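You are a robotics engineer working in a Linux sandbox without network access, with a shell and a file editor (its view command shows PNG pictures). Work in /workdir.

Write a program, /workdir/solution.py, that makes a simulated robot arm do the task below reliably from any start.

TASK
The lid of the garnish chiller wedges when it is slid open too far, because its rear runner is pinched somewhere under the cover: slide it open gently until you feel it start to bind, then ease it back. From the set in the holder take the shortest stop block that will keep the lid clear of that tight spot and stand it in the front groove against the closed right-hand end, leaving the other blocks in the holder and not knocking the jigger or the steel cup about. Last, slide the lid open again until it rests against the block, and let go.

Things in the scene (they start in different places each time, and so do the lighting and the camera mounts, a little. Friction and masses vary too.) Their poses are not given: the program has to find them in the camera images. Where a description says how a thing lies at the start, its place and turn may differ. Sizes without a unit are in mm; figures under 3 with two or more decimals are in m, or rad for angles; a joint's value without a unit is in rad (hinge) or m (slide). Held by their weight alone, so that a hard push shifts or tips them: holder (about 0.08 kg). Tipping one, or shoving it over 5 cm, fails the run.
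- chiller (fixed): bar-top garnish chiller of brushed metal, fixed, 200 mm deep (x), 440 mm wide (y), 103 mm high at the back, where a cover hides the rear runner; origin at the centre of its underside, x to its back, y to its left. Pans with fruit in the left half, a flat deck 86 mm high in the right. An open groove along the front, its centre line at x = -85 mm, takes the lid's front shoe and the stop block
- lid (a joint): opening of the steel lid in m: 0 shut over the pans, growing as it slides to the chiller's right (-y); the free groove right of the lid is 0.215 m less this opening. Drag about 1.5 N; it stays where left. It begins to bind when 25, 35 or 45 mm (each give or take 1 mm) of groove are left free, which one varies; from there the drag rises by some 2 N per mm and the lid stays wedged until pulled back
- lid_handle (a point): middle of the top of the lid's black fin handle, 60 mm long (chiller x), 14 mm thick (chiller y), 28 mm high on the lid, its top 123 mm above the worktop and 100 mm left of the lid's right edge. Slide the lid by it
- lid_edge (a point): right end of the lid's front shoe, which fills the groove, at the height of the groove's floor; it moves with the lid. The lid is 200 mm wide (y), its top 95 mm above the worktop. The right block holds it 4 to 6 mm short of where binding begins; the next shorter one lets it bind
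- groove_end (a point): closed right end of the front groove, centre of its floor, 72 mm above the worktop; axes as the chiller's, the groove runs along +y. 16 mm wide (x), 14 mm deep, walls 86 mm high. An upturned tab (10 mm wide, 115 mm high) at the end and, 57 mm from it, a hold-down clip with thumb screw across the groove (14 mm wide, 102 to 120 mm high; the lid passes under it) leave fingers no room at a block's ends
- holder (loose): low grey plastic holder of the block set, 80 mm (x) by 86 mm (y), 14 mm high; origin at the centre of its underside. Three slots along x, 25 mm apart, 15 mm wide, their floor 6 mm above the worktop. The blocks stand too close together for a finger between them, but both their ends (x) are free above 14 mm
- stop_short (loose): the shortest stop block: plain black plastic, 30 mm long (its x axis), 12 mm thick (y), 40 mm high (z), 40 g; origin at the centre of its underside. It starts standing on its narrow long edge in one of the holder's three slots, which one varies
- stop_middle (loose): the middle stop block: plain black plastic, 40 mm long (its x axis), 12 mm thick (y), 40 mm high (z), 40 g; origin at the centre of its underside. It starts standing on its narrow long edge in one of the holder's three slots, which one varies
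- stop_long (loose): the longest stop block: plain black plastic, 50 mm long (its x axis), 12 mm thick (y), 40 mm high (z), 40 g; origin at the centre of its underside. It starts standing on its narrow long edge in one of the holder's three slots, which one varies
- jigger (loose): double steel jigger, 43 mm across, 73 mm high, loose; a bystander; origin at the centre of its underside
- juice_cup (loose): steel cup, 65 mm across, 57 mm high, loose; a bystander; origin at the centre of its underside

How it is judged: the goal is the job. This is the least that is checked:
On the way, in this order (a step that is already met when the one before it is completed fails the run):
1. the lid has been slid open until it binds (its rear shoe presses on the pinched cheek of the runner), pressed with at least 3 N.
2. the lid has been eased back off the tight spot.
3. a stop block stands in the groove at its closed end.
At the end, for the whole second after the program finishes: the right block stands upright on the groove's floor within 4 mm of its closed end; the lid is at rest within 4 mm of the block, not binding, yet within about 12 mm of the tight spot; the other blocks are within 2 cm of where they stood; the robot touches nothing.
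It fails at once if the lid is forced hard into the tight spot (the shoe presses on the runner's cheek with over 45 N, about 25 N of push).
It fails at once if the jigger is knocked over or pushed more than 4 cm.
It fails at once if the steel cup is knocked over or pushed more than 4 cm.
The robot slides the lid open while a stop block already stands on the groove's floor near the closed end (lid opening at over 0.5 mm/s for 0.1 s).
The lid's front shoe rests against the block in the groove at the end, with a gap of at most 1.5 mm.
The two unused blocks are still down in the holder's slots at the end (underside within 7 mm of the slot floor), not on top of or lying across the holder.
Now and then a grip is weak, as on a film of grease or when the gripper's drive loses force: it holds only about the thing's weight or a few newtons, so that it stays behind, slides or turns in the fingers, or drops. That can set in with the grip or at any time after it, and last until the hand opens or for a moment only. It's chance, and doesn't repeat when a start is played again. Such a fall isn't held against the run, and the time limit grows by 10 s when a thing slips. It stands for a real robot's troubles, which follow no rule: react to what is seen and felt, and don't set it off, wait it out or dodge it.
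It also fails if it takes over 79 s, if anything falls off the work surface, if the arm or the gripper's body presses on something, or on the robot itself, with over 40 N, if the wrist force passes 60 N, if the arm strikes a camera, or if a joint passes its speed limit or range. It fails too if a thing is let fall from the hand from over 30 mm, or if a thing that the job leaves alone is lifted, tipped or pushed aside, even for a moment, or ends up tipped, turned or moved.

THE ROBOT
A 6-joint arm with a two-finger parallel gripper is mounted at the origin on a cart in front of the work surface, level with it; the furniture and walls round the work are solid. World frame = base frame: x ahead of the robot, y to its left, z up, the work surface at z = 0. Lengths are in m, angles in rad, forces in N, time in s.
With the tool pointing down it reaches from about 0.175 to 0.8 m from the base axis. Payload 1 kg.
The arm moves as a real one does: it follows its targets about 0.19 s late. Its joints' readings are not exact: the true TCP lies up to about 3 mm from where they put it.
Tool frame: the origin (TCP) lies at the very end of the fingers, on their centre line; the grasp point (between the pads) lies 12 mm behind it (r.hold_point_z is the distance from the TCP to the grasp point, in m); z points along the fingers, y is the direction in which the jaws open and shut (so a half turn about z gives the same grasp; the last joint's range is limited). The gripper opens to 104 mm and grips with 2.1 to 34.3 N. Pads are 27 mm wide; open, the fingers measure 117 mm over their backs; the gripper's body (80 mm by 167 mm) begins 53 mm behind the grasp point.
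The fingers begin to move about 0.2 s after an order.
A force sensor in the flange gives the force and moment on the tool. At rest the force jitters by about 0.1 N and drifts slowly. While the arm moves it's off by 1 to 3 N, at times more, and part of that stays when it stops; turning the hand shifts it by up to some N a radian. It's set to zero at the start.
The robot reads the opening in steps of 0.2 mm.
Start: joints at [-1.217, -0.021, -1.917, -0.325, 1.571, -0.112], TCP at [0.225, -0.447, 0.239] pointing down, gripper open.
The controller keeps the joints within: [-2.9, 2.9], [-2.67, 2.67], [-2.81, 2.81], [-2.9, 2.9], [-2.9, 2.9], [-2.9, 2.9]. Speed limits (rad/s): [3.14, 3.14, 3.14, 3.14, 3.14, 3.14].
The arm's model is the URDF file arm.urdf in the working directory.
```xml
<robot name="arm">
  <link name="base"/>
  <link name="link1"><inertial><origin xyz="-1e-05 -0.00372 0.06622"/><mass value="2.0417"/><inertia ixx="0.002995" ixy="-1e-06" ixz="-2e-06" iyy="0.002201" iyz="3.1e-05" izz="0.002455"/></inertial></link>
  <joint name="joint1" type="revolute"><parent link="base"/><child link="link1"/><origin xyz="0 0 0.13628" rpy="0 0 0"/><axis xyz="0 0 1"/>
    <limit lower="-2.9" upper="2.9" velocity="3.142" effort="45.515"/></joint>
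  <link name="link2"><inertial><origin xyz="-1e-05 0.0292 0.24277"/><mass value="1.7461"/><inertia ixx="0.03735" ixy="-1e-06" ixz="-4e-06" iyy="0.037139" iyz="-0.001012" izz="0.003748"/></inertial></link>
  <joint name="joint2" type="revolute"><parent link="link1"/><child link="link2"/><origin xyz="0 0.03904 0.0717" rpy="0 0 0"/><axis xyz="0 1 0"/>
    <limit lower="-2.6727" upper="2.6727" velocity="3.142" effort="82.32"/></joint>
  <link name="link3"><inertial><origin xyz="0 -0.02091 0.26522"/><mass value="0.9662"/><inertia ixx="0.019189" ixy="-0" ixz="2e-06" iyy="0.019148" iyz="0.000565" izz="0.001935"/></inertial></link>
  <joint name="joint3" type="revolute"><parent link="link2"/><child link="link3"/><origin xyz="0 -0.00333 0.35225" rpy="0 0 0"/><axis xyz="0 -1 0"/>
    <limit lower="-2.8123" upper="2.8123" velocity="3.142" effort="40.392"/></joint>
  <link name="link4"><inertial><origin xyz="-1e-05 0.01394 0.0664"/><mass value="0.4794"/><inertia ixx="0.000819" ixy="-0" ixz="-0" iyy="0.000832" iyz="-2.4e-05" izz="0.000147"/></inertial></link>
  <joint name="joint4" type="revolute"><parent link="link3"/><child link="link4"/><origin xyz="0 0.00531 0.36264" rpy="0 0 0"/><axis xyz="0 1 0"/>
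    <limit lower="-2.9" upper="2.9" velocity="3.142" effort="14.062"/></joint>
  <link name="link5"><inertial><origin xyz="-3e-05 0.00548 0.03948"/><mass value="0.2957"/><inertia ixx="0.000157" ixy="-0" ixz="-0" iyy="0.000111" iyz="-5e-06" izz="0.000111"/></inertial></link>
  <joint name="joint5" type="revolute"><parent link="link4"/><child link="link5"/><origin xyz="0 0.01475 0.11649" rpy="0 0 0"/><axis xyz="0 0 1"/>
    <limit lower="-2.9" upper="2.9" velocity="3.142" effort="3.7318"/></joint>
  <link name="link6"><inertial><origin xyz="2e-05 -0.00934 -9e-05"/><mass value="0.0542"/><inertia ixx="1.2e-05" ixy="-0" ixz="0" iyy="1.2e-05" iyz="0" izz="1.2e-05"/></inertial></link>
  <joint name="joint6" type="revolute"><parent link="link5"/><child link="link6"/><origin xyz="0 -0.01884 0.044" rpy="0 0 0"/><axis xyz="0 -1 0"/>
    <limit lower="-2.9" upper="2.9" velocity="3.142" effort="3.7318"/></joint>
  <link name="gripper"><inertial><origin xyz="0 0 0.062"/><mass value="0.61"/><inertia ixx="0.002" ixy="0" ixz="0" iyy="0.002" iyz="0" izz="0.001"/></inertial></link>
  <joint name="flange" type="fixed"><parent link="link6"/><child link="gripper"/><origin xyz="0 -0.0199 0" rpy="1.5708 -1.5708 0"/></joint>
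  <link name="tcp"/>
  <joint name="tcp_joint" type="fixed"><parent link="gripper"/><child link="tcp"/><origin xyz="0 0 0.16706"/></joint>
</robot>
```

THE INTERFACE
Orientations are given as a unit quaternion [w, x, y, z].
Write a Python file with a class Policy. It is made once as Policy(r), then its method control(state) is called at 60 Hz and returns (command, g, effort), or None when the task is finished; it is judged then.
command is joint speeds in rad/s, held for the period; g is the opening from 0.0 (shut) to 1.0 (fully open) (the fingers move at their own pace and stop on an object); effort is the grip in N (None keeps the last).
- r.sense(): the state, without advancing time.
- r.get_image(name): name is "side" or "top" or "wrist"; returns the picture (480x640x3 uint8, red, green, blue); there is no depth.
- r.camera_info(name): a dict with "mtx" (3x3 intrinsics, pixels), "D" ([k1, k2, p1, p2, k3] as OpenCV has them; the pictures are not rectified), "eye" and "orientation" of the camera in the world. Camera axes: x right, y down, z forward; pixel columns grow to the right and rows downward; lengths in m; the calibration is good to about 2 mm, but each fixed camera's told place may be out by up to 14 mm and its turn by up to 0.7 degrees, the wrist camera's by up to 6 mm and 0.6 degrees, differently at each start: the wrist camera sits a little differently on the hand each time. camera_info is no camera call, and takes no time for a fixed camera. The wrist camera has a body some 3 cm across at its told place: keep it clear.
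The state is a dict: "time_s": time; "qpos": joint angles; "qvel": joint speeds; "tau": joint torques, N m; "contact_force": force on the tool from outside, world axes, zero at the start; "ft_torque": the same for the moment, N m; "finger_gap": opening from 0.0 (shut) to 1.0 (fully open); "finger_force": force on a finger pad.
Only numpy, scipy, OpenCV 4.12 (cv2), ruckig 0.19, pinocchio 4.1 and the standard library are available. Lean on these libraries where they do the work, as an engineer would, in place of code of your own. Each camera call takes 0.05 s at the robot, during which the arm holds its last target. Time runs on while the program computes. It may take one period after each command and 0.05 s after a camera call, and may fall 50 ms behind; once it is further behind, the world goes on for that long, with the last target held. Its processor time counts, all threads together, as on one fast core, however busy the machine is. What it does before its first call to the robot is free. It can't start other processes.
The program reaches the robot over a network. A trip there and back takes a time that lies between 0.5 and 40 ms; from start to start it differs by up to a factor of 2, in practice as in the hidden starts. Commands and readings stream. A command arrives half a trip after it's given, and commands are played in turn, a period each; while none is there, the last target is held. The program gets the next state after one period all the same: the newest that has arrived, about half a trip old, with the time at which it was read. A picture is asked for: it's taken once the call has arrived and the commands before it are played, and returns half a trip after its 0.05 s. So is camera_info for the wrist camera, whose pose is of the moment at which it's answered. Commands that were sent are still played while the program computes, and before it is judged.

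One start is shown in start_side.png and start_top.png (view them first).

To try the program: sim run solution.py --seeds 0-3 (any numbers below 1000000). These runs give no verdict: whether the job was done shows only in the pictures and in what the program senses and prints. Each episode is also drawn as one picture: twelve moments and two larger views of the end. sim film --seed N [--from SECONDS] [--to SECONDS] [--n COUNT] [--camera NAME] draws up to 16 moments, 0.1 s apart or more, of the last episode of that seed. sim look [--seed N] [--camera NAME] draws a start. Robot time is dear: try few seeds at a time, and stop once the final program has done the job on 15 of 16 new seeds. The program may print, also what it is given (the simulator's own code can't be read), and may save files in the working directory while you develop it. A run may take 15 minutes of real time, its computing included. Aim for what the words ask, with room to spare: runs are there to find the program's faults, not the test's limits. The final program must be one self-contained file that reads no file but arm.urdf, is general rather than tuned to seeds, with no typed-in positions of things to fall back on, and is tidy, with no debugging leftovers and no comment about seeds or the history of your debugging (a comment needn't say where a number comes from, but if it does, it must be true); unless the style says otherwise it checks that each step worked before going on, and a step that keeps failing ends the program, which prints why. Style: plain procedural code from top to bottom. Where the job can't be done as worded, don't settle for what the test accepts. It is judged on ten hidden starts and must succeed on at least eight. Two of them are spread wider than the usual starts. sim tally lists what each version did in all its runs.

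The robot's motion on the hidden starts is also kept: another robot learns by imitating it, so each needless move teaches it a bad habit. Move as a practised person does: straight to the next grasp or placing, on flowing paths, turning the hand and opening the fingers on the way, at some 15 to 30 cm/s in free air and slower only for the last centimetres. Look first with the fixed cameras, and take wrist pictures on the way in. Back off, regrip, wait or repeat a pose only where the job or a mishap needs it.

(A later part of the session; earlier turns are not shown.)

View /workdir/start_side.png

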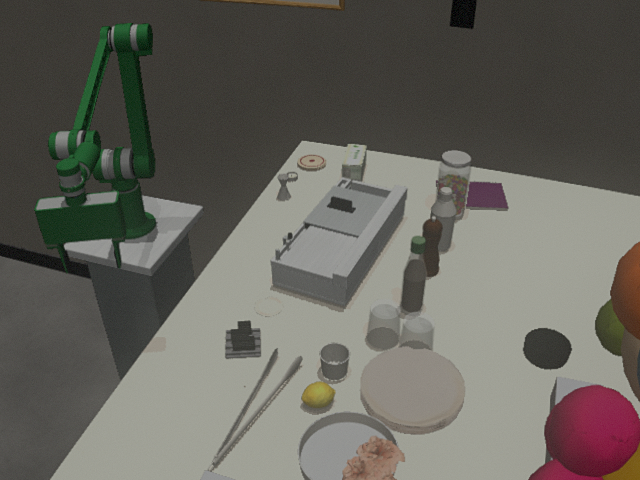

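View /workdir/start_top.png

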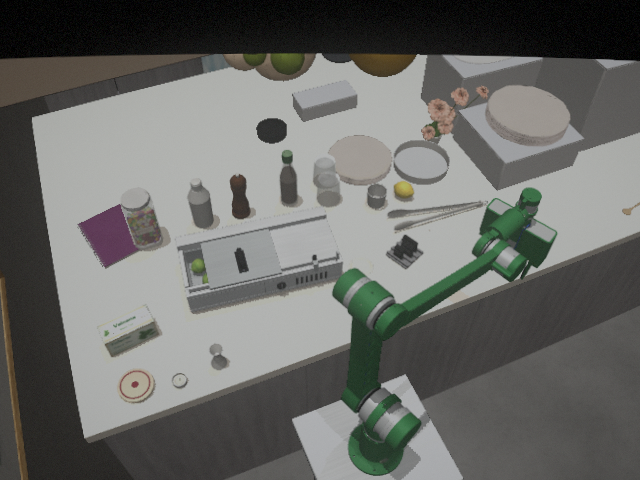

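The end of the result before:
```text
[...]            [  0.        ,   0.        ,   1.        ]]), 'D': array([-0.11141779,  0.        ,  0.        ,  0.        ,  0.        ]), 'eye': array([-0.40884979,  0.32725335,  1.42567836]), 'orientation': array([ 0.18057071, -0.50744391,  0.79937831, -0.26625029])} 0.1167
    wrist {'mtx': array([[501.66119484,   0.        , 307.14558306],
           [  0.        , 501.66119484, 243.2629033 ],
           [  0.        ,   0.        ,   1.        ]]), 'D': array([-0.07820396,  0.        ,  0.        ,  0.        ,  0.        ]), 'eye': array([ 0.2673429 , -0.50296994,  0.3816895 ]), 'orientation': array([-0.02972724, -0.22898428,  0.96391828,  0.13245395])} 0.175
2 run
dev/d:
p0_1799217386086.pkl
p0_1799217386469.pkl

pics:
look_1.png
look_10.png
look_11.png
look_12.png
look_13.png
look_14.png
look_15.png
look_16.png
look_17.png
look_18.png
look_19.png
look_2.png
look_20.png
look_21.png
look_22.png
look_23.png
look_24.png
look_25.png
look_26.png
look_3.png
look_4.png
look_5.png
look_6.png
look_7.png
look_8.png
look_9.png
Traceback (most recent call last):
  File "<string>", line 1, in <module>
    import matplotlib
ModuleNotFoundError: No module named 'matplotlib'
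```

```bash
cd /workdir; cat > dev/t1.py <<'E'
import pickle,glob,numpy as np,pinocchio as pin,cv2
from scipy.spatial.transform import Rotation as Rot
np.set_printoptions(precision=4,suppress=True)
m=pin.buildModelFromUrdf('arm.urdf');d=m.createData();f=m.getFrameId('tcp')
for p in sorted(glob.glob('dev/d/p0*')):
    D=pickle.load(open(p,'rb'))
    pin.framesForwardKinematics(m,d,D['st']['qpos']);T=d.oMf[f]
    print(T.homogeneous)
    c=D['wrist'][1];R=Rot.from_quat(c['orientation'],scalar_first=True).as_matrix()
    print((T.inverse()*pin.SE3(R,c['eye'])).homogeneous)
    c=D['side'][1];R=Rot.from_quat(c['orientation'],scalar_first=True).as_matrix()
    def bp(u,v,z):
        x=cv2.undistortPoints(np.array([[[u,v]]],float),c['mtx'],c['D'])[0,0]
        r=R@np.r_[x,1];return c['eye']+r*(z-c['eye'][2])/r[2]
    if '086' in p:
        print(bp(353,222,.123),bp(232,298,.04),bp(281,283,.086),bp(350,305,.103),'bottle',bp(425,303,0),bp(432,232,.25), 'mill',bp(443,268,0),'cup',bp(366,366,0),'glass',bp(395,335,0))
    else:
        print(bp(348,186,.123),bp(268,308,.04))
    cv2.imwrite(p[:-4]+'_s.png',cv2.resize(D['side'][0][150:390,180:500,::-1],None,fx=4,fy=4,interpolation=cv2.INTER_CUBIC))
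E
python3 dev/t1.py; python3 -c "
import cv2
a=cv2.imread('start_top.png')[190:330,160:440];cv2.imwrite('dev/z.png',cv2.resize(a,None,fx=5,fy=5,interpolation=cv2.INTER_CUBIC))"; cp dev/d/p0*086_s.png dev/z2.png
```

View /workdir/dev/z.png

View /workdir/dev/z2.png

```text
[[ 0.4492 -0.8935 -0.0021  0.2241]
 [-0.8934 -0.4492  0.0102 -0.4445]
 [-0.01   -0.0027 -0.9999  0.2351]
 [ 0.      0.      0.      1.    ]]
[[ 0.0002 -0.9658 -0.2594  0.0702]
 [ 1.      0.0004 -0.0006 -0.0128]
 [ 0.0006 -0.2594  0.9658 -0.1472]
 [ 0.      0.      0.      1.    ]]
[0.6248 0.0086 0.123 ] [ 0.4111 -0.2605  0.04  ] [ 0.5227 -0.2247  0.086 ] [ 0.6989 -0.2669  0.103 ] bottle [ 0.8371 -0.0948  0.    ] [ 0.8422 -0.1548  0.25  ] mill [0.8548 0.0519 0.    ] cup [ 0.7568 -0.3343  0.    ] glass [ 0.7939 -0.2227  0.    ]
[[ 0.4491 -0.8935 -0.0021  0.2241]
 [-0.8934 -0.4491  0.0102 -0.4445]
 [-0.01   -0.0027 -0.9999  0.2351]
 [ 0.      0.      0.      1.    ]]
[[ 0.0002 -0.9658 -0.2593  0.0702]
 [ 1.      0.0004 -0.0005 -0.0128]
 [ 0.0006 -0.2593  0.9658 -0.1473]
 [ 0.      0.      0.      1.    ]]
[0.5824 0.1154 0.123 ] [ 0.5277 -0.3037  0.04  ]
```

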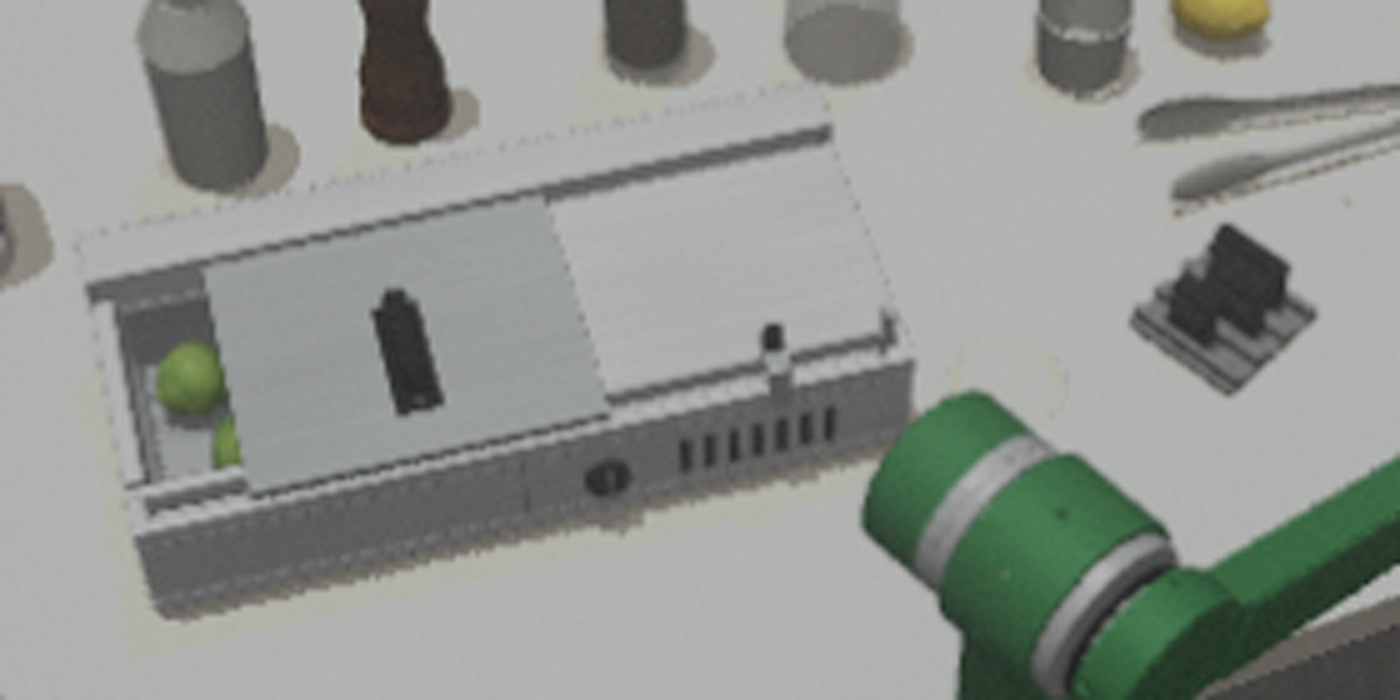

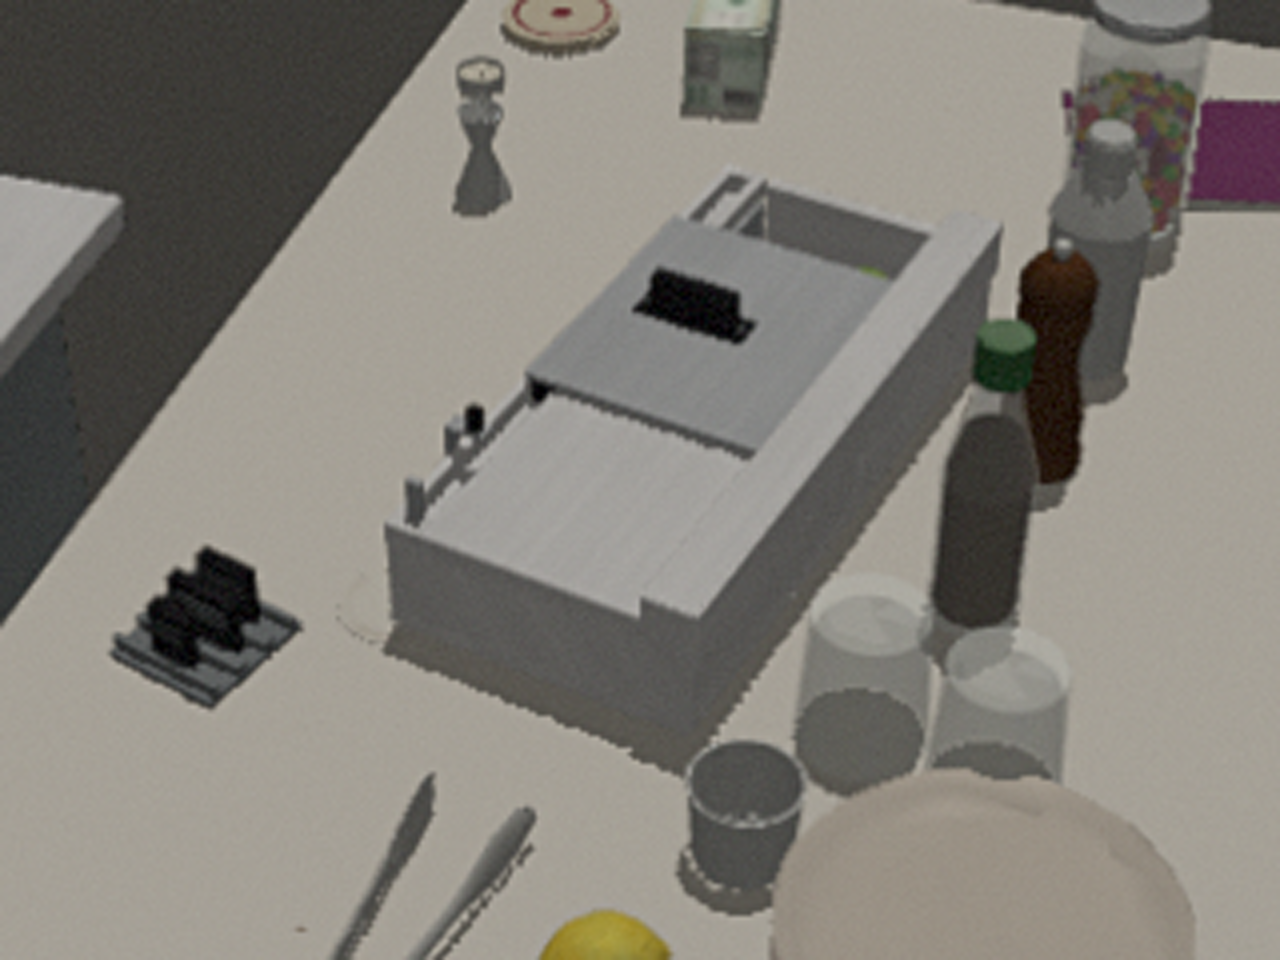

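```bash
cd /workdir; cat > dev/probe1.py <<'E'
import numpy as np, pickle, time, os, pinocchio as pin
from scipy.spatial.transform import Rotation as Rot
from ruckig import Ruckig, InputParameter, OutputParameter, Result
DT=1/60
m=pin.buildModelFromUrdf('arm.urdf');d=m.createData();F=m.getFrameId('tcp')
def fk(q):
    pin.framesForwardKinematics(m,d,q);return d.oMf[F].copy()
def ik(T,q):
    q=q.copy()
    for _ in range(3):
        e=pin.log6(fk(q).inverse()*T).vector
        J=pin.computeFrameJacobian(m,d,q,F)
        q+=np.linalg.solve(J.T@J+1e-7*np.eye(6),J.T@e)
    return q
def pose(p):
    return pin.SE3(Rot.from_euler('ZYX',[p[3],p[4],np.pi+p[5]]).as_matrix(),np.array(p[:3]))
class Policy:
    def __init__(s,r):
        s.r=r; s.g=1.; s.gen=s.run(); s.log=[]; s.pics=[]
    def control(s,st):
        s.st=st
        return next(s.gen,None)
    def snap(s,tag):
        r=s.r;t0=r.sense();c0=r.camera_info('wrist');t1=r.sense();im=r.get_image('wrist');t2=r.sense();c1=r.camera_info('wrist');t3=r.sense()
        s.pics.append(dict(tag=tag,im=im,c0=c0,c1=c1,st=[t0,t1,t2,t3]))
    def snapfast(s,tag):
        r=s.r;t0=r.sense();im=r.get_image('wrist');t2=r.sense()
        s.pics.append(dict(tag=tag,im=im,st=[t0,t0,t2,t2]))
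    def tick(s):
        if s.otg.update(s.inp,s.out) in (Result.Working,Result.Finished): s.out.pass_to_input(s.inp)
        q=ik(pose(s.inp.current_position),s.q);v=(q-s.q)/DT;s.q=q
        s.log.append((s.st,q.copy(),s.g))
        yield v,s.g,20
    def go(s,p,snaps=()):
        s.inp.target_position=list(p)+[0]*(6-len(p));n=0
        while True:
            yield from s.tick();n+=1
            if n in snaps:s.snapfast('mv')
            if np.allclose(s.inp.current_position,s.inp.target_position,atol=1e-6):break
    def wait(s,t):
        for _ in range(int(t*60)): yield from s.tick()
    def run(s):
        r=s.r;s.q=s.st['qpos'].copy();T=fk(s.q)
        side=(r.get_image('side'),r.camera_info('side'));s.snap('start')
        s.otg=Ruckig(6,DT);s.inp=InputParameter(6);s.out=OutputParameter(6)
        e=Rot.from_matrix(T.rotation).as_euler('ZYX');e[2]=e[2]%(2*np.pi)-np.pi
        s.inp.current_position=list(T.translation)+list(e);s.inp.target_position=s.inp.current_position
        s.inp.max_velocity=[.25]*3+[1.8,1,1];s.inp.max_acceleration=[.8]*3+[5,3,3];s.inp.max_jerk=[5]*3+[30]*3
        if abs(side[1]['eye'][0]-.9818)<1e-3: seed=0;H=np.array([.625,.009]);B=np.array([.411,-.26]);E=np.array([.535,-.222]);psi=-.235
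        else: seed=1;H=np.array([.582,.115]);B=np.array([.528,-.304]);E=np.array([.54,-.16]);psi=.15
        h=np.pi/2
        def v(tag,p,**k):
            yield from s.go(p,**k);yield from s.wait(.7);s.snap(tag)
        yield from v('hold',[*B,.2,-h],snaps=(45,))
        yield from v('hold',[*B,.08,-h],snaps=(25,))
        yield from v('hold',[*B,.08,0])
        yield from v('hold',[B[0]+.02,B[1],.09,0,-.6])
        yield from v('hold',[*B,.25,0])
        yield from v('end',[*E,.27,psi])
        yield from v('mid',[*(E+H)/2,.27,psi])
        yield from v('hand',[*H,.27,psi],snaps=(25,))
        yield from v('hand',[*H,.16,psi],snaps=(25,))
        yield from v('hand',[*H,.16,psi-h])
        yield from v('mid',[*(E+H)/2,.2,psi-h],snaps=(25,))
        yield from v('end',[E[0]+.06,E[1]+.03,.15,psi-h])
        yield from v('end',[E[0],E[1]+.03,.15,psi-h])
        yield from v('end',[E[0],E[1]+.03,.15,psi-h,-.6])
        yield from v('end',[E[0],E[1]+.03,.15,psi])
        yield from v('end',[E[0],E[1]+.03,.15,psi,-.5])
        yield from v('end',[E[0],E[1]+.03,.15,psi+h])
        yield from v('end',[E[0],E[1]+.03,.15,psi+2.4])
        for g in (.6,.3,.12,0):
            s.g=g;yield from s.wait(1.);s.snap('g')
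        pickle.dump(dict(side=side,pics=s.pics,log=s.log),open('dev/d/p1_%d.pkl'%seed,'wb'))
E
sim run dev/probe1.py --seeds 0-1; python3 -c "
import pickle,cv2,numpy as np
for s in (0,1):
    D=pickle.load(open(f'dev/d/p1_{s}.pkl','rb'))
    ims=[]
    for i,p in enumerate(D['pics']):
        a=p['im'][:,:,::-1].copy();cv2.imwrite(f'dev/d/w{s}_{i}.png',a);cv2.putText(a,f'{i} '+p['tag'],(5,25),0,1,(0,0,255),2);ims.append(cv2.resize(a,(400,300)))
    while len(ims)%5:ims.append(ims[0]*0)
    cv2.imwrite(f'dev/m{s}.png',np.vstack([np.hstack(ims[i:i+5]) for i in range(0,len(ims),5)]))
"
```

```text
seed 0: ran (39.09 s, 0.14 s of it while the program computed)
  peaks (forces smoothed over 0.04 s; joint_speed as a share of its limit): {'wrist_N': 1.81, 'joint_speed': 0.63}
seed 1: ran (39.93 s)
  peaks (forces smoothed over 0.04 s; joint_speed as a share of its limit): {'wrist_N': 1.25, 'joint_speed': 0.62}
seed 0 drawn, picture: /workdir/pics/film_4_0.png
seed 1 drawn, picture: /workdir/pics/film_4_1.png
2 run
```

View /workdir/dev/m0.png

View /workdir/dev/m1.png

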